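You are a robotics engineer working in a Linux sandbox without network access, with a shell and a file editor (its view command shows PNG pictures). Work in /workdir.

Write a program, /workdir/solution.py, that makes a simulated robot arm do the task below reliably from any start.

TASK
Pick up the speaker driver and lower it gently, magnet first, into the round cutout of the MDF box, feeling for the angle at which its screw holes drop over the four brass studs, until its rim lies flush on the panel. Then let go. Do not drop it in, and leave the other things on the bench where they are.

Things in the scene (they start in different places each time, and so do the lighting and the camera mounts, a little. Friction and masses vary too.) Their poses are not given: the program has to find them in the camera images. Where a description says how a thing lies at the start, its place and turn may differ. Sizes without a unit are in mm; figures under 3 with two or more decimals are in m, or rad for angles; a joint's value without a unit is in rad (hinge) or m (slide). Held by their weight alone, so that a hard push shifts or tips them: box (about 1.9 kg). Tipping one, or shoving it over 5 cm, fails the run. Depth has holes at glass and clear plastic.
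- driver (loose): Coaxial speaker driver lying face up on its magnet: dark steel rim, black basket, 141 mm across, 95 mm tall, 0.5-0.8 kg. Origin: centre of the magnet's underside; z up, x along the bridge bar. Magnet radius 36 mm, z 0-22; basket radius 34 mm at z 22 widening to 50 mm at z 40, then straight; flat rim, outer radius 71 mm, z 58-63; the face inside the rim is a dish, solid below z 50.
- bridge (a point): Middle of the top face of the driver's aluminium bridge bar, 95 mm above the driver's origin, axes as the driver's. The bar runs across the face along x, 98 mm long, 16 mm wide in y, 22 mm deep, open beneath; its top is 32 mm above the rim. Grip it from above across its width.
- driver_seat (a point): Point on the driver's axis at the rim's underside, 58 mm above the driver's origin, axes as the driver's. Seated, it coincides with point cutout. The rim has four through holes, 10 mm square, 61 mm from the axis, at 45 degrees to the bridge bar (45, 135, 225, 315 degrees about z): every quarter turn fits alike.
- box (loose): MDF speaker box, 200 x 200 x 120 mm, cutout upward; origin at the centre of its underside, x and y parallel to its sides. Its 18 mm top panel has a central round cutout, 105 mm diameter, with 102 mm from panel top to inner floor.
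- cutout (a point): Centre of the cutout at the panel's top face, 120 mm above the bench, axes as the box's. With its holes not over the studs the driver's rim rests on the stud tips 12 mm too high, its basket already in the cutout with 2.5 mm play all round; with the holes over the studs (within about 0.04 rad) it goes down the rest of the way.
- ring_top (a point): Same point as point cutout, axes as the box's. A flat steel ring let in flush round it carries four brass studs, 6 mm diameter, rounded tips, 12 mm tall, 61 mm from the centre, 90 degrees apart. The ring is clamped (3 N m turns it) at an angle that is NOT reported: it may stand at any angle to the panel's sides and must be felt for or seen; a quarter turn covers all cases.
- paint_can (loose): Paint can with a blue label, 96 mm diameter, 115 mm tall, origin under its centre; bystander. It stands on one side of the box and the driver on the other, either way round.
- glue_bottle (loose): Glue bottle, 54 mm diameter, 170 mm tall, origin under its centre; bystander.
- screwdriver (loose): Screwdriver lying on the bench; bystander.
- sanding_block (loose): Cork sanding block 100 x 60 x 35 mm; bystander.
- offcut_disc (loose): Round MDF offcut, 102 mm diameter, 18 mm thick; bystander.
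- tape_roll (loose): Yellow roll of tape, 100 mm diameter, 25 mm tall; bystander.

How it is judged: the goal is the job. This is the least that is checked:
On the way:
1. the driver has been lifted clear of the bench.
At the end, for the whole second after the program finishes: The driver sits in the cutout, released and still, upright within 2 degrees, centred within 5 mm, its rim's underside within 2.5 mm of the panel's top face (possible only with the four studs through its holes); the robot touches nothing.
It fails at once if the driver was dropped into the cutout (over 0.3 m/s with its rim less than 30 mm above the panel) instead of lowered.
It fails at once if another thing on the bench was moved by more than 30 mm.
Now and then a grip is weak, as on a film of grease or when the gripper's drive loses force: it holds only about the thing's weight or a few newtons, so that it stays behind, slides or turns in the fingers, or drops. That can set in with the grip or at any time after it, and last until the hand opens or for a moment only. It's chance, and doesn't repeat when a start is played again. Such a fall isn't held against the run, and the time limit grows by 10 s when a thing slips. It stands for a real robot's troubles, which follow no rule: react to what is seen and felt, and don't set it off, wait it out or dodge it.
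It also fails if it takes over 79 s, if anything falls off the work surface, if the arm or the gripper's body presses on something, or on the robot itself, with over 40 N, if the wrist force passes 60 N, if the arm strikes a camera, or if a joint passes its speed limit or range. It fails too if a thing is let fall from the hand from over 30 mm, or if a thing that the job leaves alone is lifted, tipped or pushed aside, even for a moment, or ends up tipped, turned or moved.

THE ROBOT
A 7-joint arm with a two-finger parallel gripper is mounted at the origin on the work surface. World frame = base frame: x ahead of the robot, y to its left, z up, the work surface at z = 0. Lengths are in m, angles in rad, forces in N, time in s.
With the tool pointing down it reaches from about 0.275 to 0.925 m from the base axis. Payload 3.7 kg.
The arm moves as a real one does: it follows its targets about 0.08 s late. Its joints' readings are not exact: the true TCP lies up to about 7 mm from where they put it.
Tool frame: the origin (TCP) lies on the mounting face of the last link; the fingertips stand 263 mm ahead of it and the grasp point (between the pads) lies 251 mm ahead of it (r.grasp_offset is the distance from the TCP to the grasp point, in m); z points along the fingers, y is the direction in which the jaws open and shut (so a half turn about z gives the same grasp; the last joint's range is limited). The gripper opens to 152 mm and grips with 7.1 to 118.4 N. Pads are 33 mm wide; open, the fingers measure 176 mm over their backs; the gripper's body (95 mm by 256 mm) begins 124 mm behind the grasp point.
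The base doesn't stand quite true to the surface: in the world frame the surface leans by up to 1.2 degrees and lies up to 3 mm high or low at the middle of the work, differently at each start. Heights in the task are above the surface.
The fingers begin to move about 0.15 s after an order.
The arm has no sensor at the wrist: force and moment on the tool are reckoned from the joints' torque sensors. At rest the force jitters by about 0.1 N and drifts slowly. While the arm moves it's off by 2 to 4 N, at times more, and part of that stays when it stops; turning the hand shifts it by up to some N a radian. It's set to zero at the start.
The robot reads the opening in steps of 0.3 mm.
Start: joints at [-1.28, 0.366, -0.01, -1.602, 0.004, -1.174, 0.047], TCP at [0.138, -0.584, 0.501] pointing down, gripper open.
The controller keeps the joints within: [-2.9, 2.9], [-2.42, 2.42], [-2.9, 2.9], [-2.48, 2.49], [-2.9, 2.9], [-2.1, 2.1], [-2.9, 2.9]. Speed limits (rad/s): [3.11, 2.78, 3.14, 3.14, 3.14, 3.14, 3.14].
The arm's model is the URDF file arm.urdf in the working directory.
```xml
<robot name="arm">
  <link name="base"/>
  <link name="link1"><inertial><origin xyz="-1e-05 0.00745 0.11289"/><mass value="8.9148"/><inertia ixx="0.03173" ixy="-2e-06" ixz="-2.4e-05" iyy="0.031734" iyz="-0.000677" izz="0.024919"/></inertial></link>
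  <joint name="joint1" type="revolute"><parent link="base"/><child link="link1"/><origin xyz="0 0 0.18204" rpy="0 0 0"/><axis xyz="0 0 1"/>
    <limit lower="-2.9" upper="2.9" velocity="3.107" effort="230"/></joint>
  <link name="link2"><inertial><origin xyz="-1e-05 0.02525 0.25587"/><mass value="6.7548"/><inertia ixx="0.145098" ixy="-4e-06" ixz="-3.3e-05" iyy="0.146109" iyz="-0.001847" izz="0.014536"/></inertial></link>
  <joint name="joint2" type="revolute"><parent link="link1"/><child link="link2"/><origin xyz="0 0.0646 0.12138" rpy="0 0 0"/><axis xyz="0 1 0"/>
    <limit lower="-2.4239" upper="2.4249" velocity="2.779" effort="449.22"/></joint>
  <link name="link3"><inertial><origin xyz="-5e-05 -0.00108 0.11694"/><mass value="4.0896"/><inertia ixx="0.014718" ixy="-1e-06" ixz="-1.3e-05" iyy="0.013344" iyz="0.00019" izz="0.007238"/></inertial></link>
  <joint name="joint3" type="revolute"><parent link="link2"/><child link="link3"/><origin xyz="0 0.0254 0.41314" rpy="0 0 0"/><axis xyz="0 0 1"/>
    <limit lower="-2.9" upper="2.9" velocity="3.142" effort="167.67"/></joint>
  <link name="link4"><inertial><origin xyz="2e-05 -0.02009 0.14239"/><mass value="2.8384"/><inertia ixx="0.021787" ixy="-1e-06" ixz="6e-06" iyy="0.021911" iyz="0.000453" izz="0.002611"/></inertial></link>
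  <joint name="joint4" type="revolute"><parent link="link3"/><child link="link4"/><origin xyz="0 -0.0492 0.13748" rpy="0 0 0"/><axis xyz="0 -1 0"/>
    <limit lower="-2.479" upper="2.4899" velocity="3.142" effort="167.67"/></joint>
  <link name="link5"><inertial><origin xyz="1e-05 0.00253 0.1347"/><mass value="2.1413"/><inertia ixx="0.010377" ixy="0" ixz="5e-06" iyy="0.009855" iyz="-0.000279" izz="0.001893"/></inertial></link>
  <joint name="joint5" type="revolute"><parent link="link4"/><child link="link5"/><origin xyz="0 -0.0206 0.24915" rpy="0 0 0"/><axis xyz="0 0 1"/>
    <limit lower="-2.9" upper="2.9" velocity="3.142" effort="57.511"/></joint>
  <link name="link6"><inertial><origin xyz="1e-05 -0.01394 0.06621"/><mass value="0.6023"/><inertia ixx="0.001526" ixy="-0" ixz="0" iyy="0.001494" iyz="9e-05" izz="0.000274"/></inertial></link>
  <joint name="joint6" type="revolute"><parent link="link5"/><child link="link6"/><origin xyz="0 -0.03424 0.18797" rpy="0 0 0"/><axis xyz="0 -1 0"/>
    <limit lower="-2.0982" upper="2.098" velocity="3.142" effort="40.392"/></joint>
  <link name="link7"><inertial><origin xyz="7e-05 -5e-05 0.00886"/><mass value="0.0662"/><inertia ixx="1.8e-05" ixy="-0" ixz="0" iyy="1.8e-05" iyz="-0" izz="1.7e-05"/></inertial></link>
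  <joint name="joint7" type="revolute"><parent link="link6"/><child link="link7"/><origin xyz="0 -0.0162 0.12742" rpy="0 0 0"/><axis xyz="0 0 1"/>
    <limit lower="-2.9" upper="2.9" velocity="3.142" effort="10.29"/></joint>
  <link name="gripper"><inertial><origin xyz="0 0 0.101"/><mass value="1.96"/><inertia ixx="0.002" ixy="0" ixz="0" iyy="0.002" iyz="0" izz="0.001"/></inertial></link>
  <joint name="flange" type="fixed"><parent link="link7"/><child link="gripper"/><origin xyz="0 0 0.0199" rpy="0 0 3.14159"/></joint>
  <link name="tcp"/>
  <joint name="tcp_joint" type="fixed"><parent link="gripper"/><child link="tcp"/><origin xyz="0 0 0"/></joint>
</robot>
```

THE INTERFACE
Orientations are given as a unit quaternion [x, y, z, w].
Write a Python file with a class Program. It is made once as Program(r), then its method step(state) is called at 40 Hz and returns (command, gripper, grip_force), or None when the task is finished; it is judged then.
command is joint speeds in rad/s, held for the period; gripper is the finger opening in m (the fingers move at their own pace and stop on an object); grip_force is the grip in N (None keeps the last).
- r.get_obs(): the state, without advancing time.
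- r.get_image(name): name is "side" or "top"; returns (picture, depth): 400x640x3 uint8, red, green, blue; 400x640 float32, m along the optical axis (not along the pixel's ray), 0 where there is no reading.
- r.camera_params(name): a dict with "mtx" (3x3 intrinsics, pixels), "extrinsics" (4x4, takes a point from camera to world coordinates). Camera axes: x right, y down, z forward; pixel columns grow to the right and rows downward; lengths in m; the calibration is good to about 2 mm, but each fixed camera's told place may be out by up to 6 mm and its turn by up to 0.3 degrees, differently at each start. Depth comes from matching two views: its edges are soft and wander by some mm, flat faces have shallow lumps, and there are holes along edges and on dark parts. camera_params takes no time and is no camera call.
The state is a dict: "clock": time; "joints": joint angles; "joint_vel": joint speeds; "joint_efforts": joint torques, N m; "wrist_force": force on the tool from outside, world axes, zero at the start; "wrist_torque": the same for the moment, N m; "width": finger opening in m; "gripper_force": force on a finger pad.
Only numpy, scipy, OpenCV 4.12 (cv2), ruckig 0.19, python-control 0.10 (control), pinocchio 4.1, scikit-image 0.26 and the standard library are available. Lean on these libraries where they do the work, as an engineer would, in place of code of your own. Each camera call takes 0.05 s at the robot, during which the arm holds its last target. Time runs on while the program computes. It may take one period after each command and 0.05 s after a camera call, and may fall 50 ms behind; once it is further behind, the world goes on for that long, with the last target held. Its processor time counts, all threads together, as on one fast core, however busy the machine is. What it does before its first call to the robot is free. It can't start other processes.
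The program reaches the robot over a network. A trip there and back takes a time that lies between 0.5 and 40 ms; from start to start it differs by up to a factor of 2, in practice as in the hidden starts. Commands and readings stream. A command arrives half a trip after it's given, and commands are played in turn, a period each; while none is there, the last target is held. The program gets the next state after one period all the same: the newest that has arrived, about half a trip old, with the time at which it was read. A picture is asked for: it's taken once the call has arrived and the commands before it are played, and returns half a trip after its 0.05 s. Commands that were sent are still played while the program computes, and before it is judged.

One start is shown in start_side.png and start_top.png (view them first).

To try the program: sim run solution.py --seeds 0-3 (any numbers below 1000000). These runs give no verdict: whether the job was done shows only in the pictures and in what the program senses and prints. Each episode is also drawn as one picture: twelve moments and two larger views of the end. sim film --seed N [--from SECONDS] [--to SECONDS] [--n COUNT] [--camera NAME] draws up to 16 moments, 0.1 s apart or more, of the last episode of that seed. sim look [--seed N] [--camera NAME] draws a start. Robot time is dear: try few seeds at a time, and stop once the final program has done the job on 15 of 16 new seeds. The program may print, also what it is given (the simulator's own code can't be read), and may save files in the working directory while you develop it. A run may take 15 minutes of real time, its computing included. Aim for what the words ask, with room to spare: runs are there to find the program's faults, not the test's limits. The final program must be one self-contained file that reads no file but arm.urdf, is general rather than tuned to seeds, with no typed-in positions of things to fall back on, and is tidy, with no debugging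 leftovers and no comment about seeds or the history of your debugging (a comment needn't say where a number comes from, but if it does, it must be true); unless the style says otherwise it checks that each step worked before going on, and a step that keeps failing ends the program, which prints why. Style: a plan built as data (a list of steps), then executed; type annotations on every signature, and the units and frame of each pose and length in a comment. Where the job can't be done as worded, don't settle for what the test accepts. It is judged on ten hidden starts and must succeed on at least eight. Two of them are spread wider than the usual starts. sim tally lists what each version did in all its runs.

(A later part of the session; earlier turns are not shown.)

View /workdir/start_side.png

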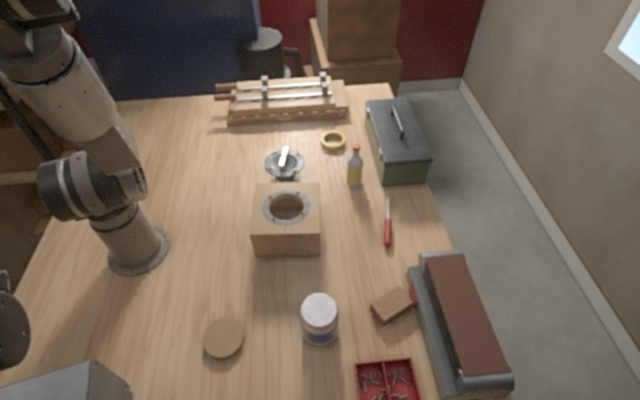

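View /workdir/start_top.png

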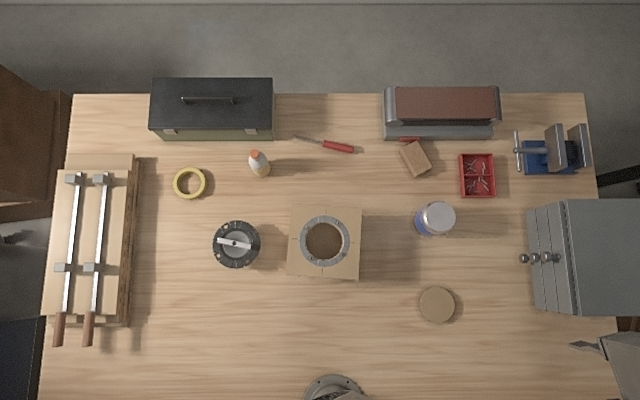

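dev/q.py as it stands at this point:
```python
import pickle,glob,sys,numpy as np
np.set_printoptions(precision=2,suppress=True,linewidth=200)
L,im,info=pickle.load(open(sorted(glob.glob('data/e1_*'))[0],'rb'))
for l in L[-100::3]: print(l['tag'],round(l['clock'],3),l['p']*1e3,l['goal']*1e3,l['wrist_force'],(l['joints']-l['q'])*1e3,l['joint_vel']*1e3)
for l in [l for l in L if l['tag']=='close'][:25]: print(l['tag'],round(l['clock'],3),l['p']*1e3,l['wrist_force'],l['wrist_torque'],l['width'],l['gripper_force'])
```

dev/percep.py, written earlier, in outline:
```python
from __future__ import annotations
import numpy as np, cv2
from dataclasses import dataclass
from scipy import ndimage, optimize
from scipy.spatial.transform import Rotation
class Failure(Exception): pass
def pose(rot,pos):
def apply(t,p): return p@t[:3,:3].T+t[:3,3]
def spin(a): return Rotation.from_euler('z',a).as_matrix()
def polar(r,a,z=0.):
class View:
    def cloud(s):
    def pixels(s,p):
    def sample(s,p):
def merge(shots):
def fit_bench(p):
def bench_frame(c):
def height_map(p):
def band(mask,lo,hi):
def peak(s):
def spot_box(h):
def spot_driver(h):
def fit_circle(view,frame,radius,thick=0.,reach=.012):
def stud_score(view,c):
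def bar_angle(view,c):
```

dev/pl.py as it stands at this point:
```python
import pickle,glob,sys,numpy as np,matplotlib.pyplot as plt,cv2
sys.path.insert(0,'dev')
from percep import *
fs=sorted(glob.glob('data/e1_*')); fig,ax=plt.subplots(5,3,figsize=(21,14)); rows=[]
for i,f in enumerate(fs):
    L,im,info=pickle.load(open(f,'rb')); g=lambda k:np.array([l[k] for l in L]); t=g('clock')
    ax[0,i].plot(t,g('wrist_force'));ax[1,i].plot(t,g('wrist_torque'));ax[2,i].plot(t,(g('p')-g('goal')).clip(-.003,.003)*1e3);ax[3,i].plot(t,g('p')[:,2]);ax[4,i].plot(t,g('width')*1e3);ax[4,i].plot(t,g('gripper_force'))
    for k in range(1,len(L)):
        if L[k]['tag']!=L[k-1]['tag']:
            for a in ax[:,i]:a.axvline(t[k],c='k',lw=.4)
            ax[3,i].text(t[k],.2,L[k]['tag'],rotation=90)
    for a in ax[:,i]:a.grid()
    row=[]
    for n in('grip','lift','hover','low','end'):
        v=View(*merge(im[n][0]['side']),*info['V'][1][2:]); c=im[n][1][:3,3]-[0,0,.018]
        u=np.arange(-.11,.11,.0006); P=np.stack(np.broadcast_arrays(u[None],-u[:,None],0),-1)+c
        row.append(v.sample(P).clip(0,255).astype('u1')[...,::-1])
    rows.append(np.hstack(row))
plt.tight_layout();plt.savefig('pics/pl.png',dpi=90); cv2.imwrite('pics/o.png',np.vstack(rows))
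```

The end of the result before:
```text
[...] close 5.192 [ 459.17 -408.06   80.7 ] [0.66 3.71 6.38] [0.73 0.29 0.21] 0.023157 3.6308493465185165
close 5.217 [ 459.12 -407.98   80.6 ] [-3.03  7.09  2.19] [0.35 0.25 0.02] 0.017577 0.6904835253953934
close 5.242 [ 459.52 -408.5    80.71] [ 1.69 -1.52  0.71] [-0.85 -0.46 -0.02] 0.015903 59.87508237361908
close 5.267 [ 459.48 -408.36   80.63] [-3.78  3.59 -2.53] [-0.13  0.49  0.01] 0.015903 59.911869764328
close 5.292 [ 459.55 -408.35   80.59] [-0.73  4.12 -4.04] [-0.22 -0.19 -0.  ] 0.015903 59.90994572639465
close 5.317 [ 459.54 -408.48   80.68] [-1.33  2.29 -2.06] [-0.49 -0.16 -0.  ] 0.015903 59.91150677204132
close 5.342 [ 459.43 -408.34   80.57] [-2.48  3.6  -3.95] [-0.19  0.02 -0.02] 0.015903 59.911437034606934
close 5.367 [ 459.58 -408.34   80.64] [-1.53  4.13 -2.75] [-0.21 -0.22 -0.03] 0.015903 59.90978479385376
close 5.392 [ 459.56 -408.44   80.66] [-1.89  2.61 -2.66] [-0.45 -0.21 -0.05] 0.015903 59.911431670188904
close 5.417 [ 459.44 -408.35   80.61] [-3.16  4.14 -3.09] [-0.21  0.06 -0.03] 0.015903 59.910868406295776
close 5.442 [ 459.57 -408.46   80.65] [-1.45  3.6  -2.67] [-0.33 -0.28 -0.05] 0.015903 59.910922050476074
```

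```bash
cd /workdir; cat > dev/q.py <<'E'
import pickle,glob,sys,numpy as np,matplotlib.pyplot as plt
fs=sorted(glob.glob('data/e1_*')); fig,ax=plt.subplots(4,3,figsize=(21,14))
for i,f in enumerate(fs):
    L,im,info=pickle.load(open(f,'rb')); L=[l for l in L if l['clock']>9.5]; g=lambda k:np.array([l[k] for l in L]); t=g('clock')
    ax[0,i].plot(t,((g('joints')-g('q'))*1e3).clip(-8,8),'.-',ms=2); ax[1,i].plot(t,(g('joint_vel')*1e3).clip(-50,50));ax[2,i].plot(t[1:],(np.diff(g('q'),axis=0)*4e4).clip(-50,50)); ax[3,i].plot(t,g('joint_efforts')-g('joint_efforts')[-1])
    for a in ax[:,i]:a.grid()
ax[0,0].legend(range(1,8))
plt.tight_layout();plt.savefig('pics/pl.png',dpi=90)
E
python dev/q.py
```

View /workdir/pics/pl.png

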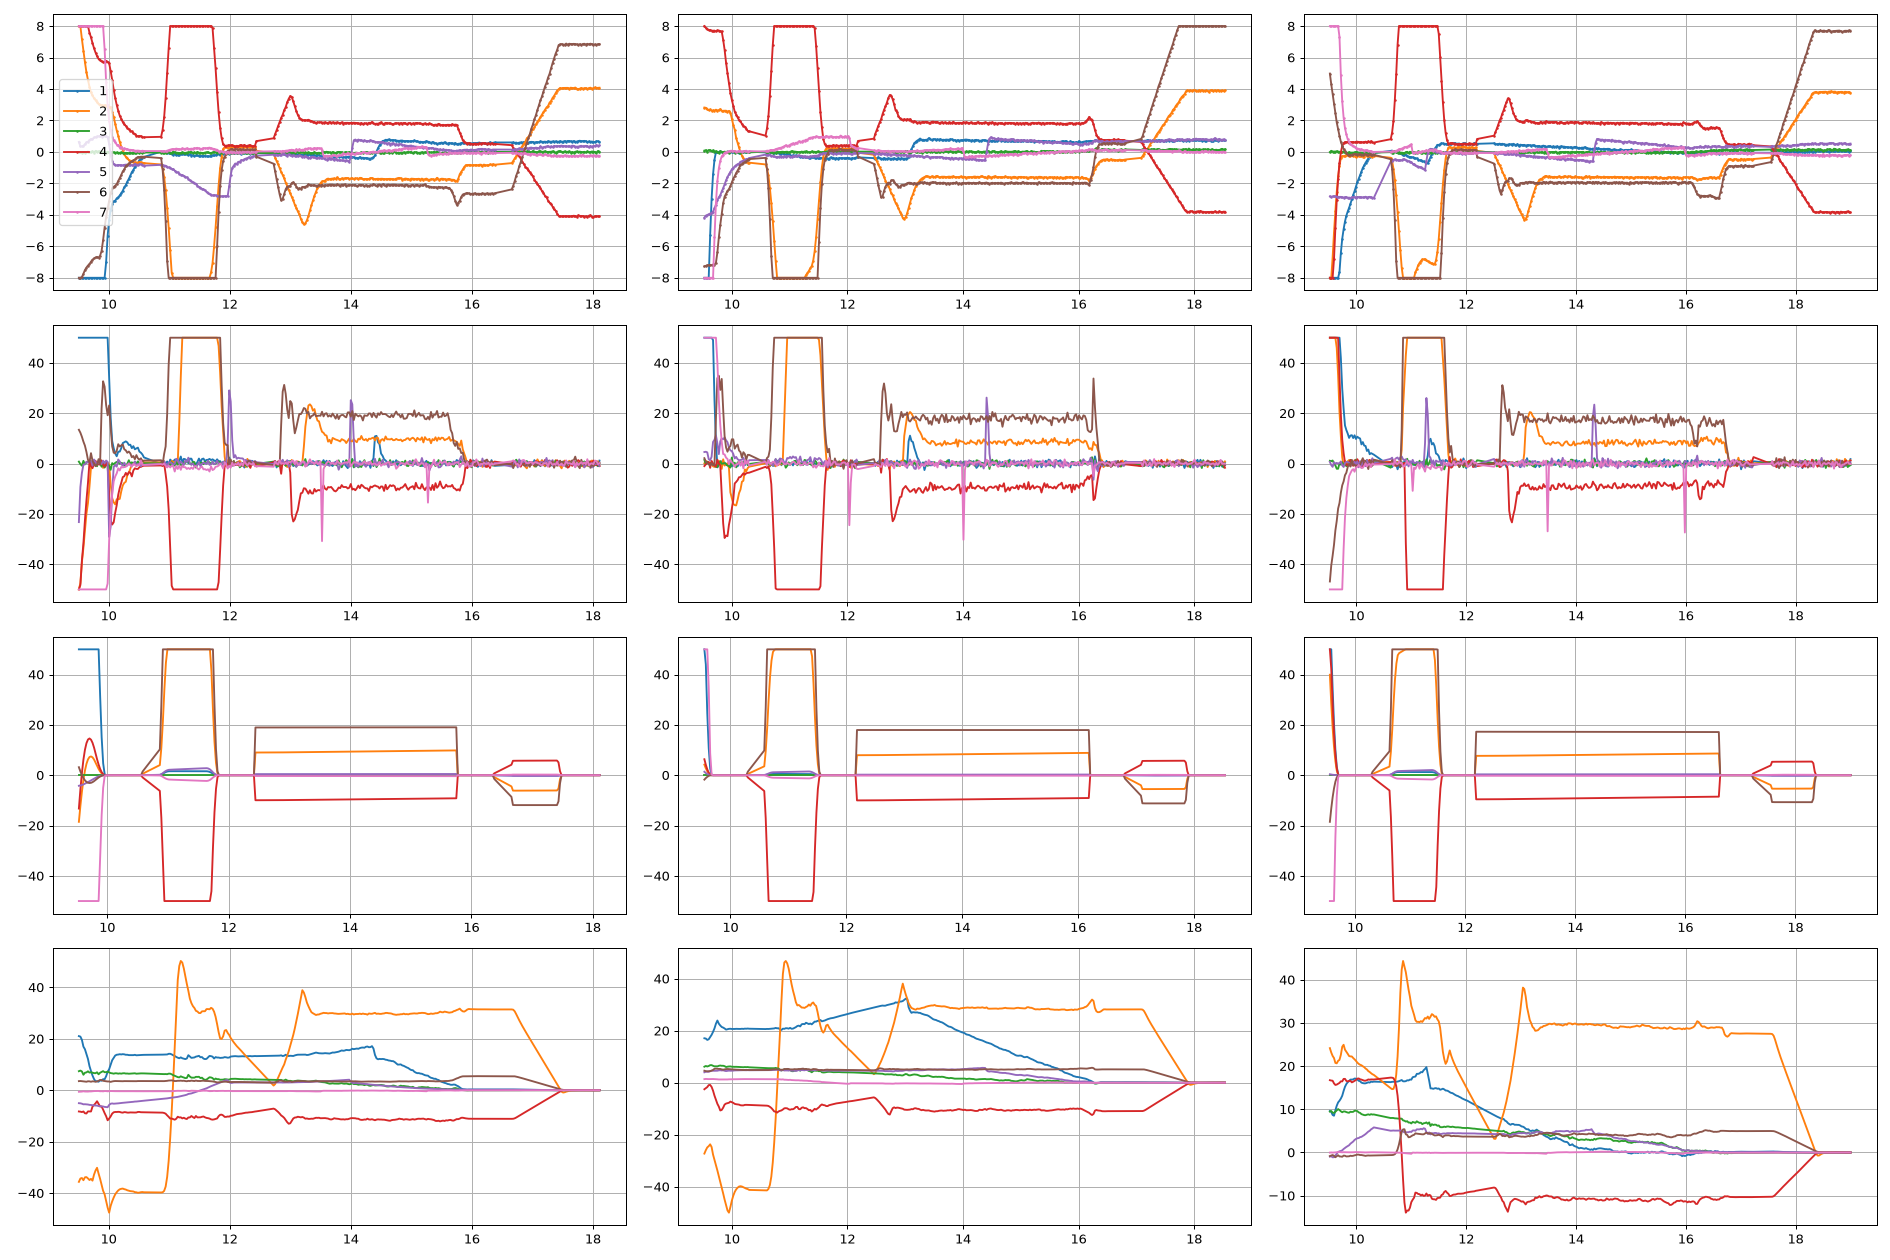

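```bash
cd /workdir; cat > dev/q.py <<'E'
import pickle,glob,sys,numpy as np,matplotlib.pyplot as plt
sys.path.insert(0,'dev')
from percep import *
np.set_printoptions(precision=1,suppress=True,linewidth=200)
fs=sorted(glob.glob('data/e1_*')); fig,ax=plt.subplots(3,3,figsize=(21,14)); rows=[]
for i,f in enumerate(fs):
    L,im,info=pickle.load(open(f,'rb')); row=[]
    R=np.mean(info['ring'],0)
    for n in('lift','hover','low','end'):
      for k,cam in enumerate(('top','side')):
        v=View(*merge(im[n][0][cam]),*info['V'][k][2:]); v.camera=v.camera.copy(); v.camera[:3,3]+=R-info['ring'][k]
        c=im[n][1][:3,3]-[0,0,.018]
        e,q,dR=fit_circle(v,pose(np.eye(3),c),RIM_R,.005,.015)
        P=v.cloud()-e; r=np.hypot(*P[:,:2].T); m=(r>.052)&(r<.064)&(abs(P[:,2])<.012)
        print(n,cam,(e-c)*1e3,round(q,2),round(dR*1e3,1),'dz',round(np.median(P[m,2])*1e3,1),m.sum())
        if cam=='top':
            u=np.arange(-.11,.11,.0006); P=np.stack(np.broadcast_arrays(u[None],-u[:,None],0),-1)+c
            row.append(v.sample(P).clip(0,255).astype('u1')[...,::-1])
    rows.append(np.hstack(row))
    L=[l for l in L if l['tag'] in('probe','hold')]; g=lambda k:np.array([l[k] for l in L]); z=g('p')[:,2]*1e3-81
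    ax[0,i].plot(z,g('wrist_force')-g('wrist_force')[0]); ax[1,i].plot(z,g('wrist_torque')-g('wrist_torque')[0]); ax[2,i].plot(z,(g('p')-g('goal'))*1e3)
    for a in ax[:,i]:a.grid()
plt.tight_layout();plt.savefig('pics/pl.png',dpi=70);cv2.imwrite('pics/o.png',np.vstack(rows))
E
python dev/q.py
```

View /workdir/pics/pl.png

View /workdir/pics/o.png

```text
lift top [ 0.3 -4.5  0. ] 0.52 -0.2 dz -0.8 210
lift side [ 1.4 -2.8  0. ] 0.32 -0.7 dz -0.5 414
hover top [   7.9 -114.6    0. ] 0.03 4.9 dz nan 0
hover side [ 7.  -3.3  0. ] 0.48 -1.4 dz -1.6 382
low top [  3.5 -87.3   0. ] 0.0 0.0 dz 0.9 2
low side [ 7.4 -5.1  0. ] 0.34 -0.2 dz -1.5 358
end top [  2.1 -79.6   0. ] 0.0 0.0 dz nan 0
end side [  3.7 -13.5   0. ] 0.36 2.8 dz -2.5 306
lift top [-1.2 -2.3  0. ] 0.3 -1.3 dz -0.7 166
lift side [-1.9 -3.   0. ] 0.58 -1.9 dz -0.7 439
hover top [-3.1  5.9  0. ] 0.29 5.0 dz 0.3 160
hover side [ 0.3 -0.5  0. ] 0.37 -0.8 dz -1.8 301
low top [-1.3  2.   0. ] 0.36 5.0 dz 0.3 179
low side [ 1.2 -6.1  0. ] 0.3 -1.3 dz -1.4 298
end top [-0.2 -1.8  0. ] 0.37 1.7 dz 0.1 213
end side [ -0.  -11.9   0. ] 0.38 1.3 dz -1.7 293
lift top [ 1.6 -1.   0. ] 0.22 -2.0 dz -0.4 118
lift side [ 2.9 -1.4  0. ] 0.62 -0.2 dz 0.2 439
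hover top [-6.3 25.9  0. ] 0.04 4.9 dz nan 0
hover side [ 1.1 -1.5  0. ] 0.37 -0.8 dz -1.1 373
low top [-13.4  28.9   0. ] 0.1 5.0 dz nan 0
low side [ 1.8 -4.2  0. ] 0.33 -0.1 dz -0.2 371
end top [-27.9 -19.4   0. ] 0.1 61.0 dz nan 0
end side [ 0.  -7.8  0. ] 0.42 1.7 dz 0.2 416
numpy/_core/fromnumeric.py:3860: RuntimeWarning: Mean of empty slice.
  return _methods._mean(a, axis=axis, dtype=dtype,
numpy/_core/_methods.py:144: RuntimeWarning: invalid value encountered in scalar divide
  ret = ret.dtype.type(ret / rcount)
```

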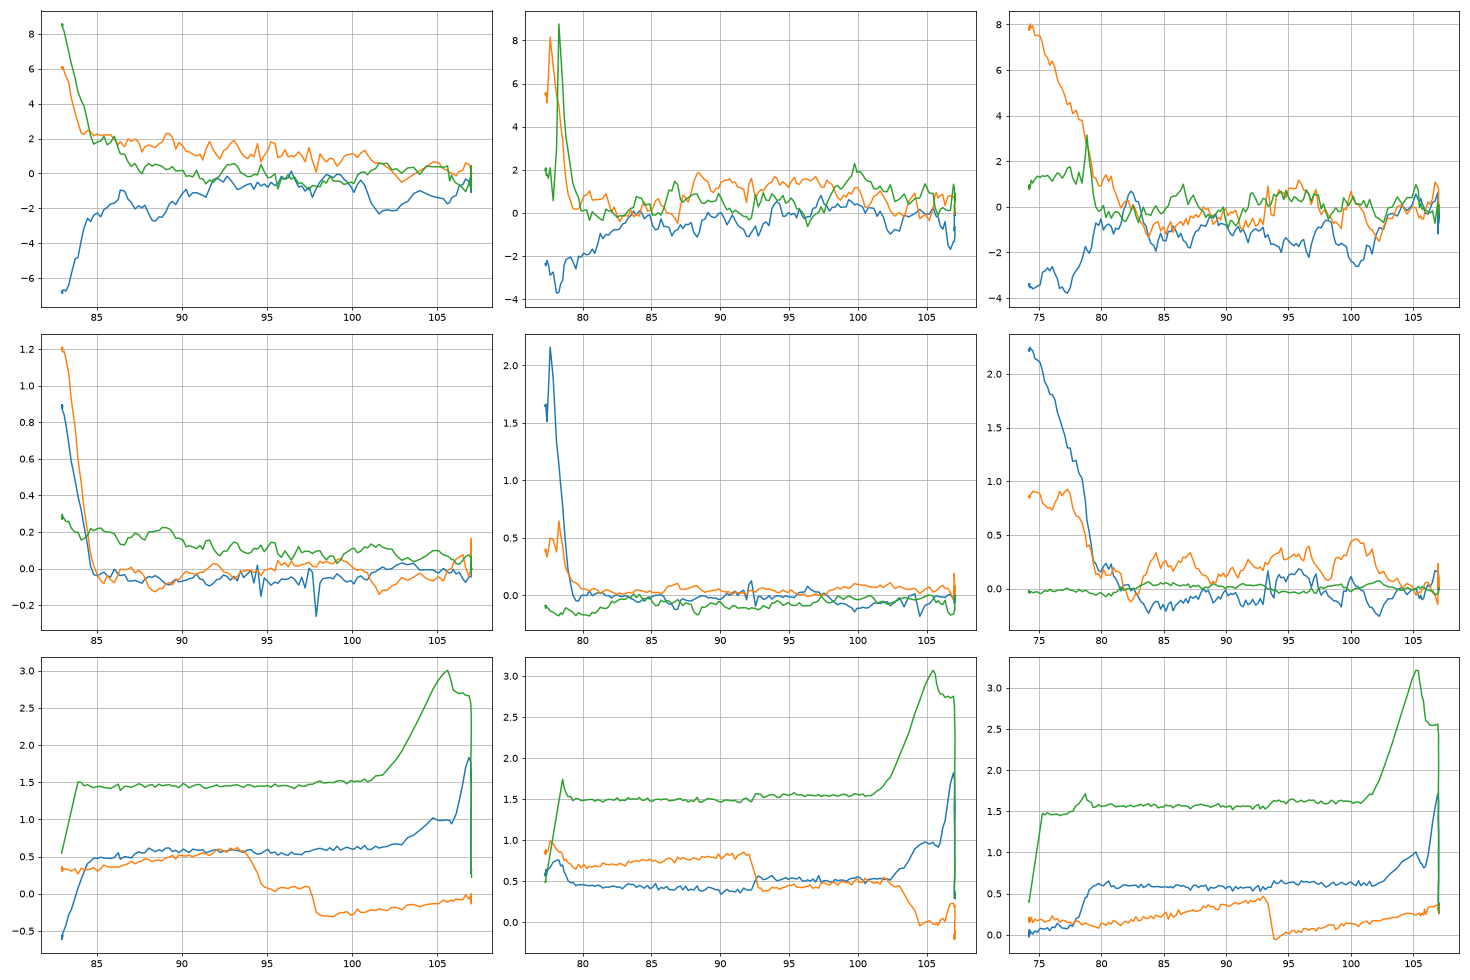

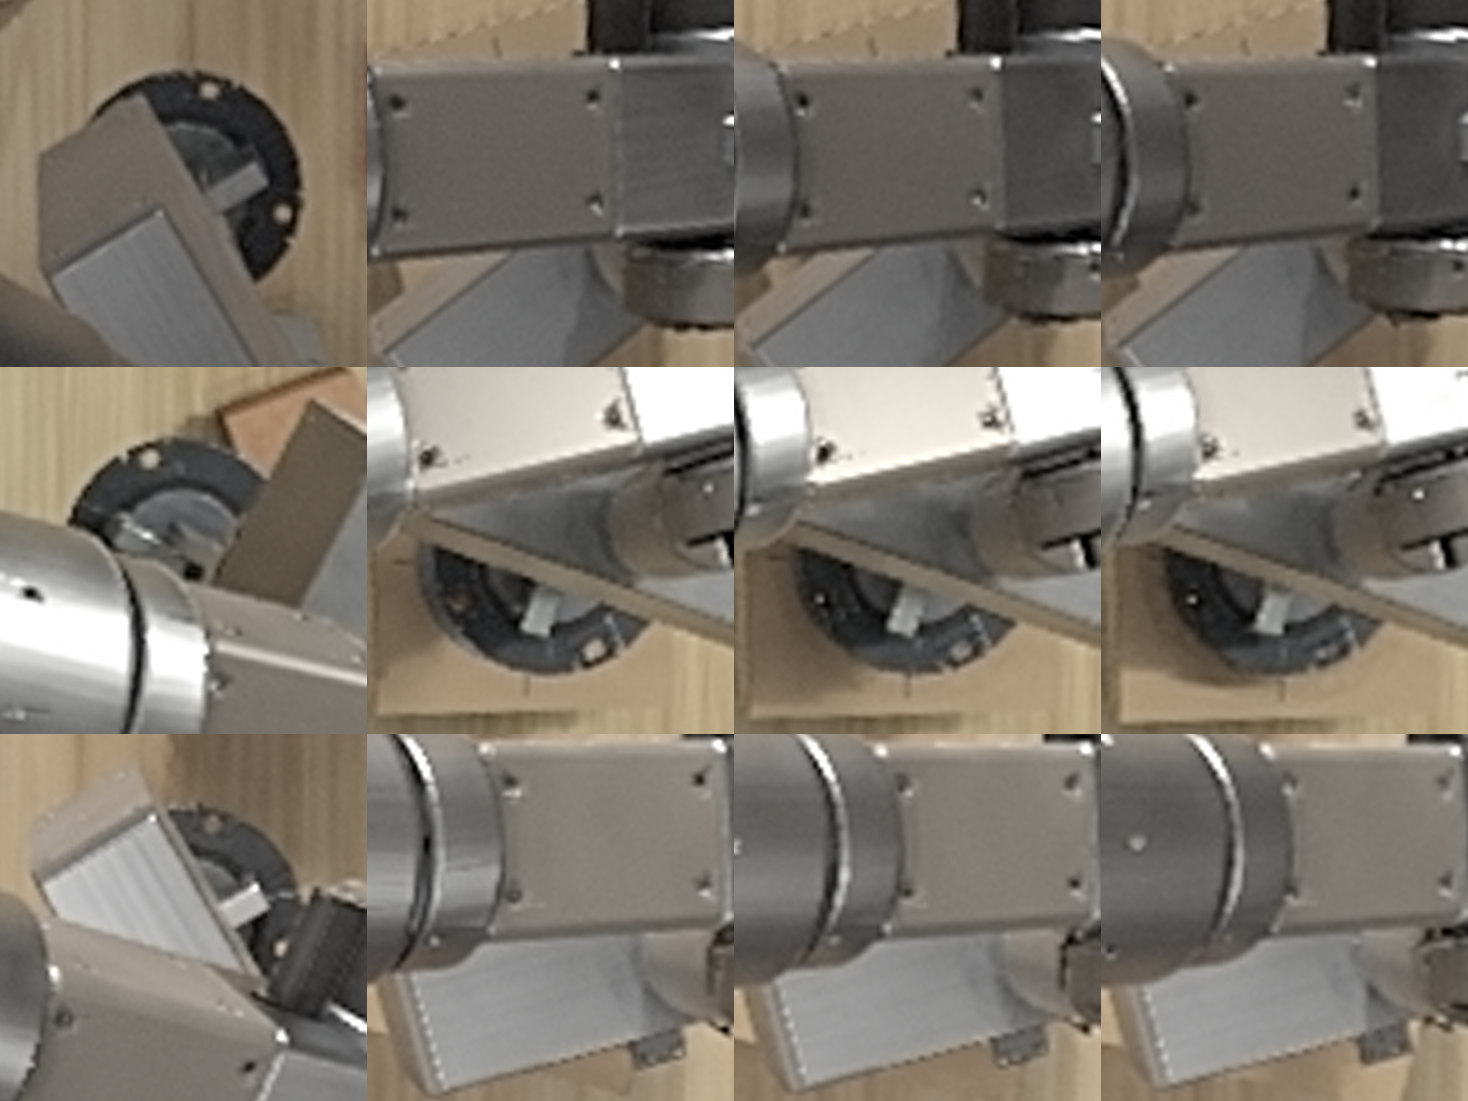

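```bash
cd /workdir; cat > dev/q.py <<'E'
import pickle,glob,sys,numpy as np,matplotlib.pyplot as plt
sys.path.insert(0,'dev')
from percep import *
fs=sorted(glob.glob('data/e1_*')); fig,ax=plt.subplots(3,4,figsize=(21,12))
for i,f in enumerate(fs):
    L,im,info=pickle.load(open(f,'rb'))
    for k in range(2):
        v=View(*info['V'][k]); P=(v.cloud()-info['drv'][k]+[0,0,.063])@spin(info['ba'][0]); r=np.hypot(*P[:,:2].T)
        m=(r<.09); b=abs(P[:,1])<.014
        ax[i,k].plot(r[m&~b],P[m&~b,2],'.',ms=2); ax[i,k].plot(r[m&b],P[m&b,2],'.',ms=2);ax[i,k].grid()
    for j,n in enumerate(('hover','end')):
        v=View(*merge(im[n][0]['side']),*info['V'][1][2:]); T=im[n][1]; P=v.cloud()+np.mean(info['ring'],0)-info['ring'][1]-T[:3,3]+[0,0,.081]
        m=(np.hypot(*P[:,:2].T)<.1)&(P[:,2]>0)&(P[:,2]<.16)
        ax[i,2+j].scatter(P[m,0],P[m,1],c=P[m,2],s=18,cmap='turbo',vmin=.04,vmax=.1);ax[i,2+j].axis('equal')
plt.tight_layout();plt.savefig('pics/pl.png',dpi=85)
E
python dev/q.py
```

View /workdir/pics/pl.png

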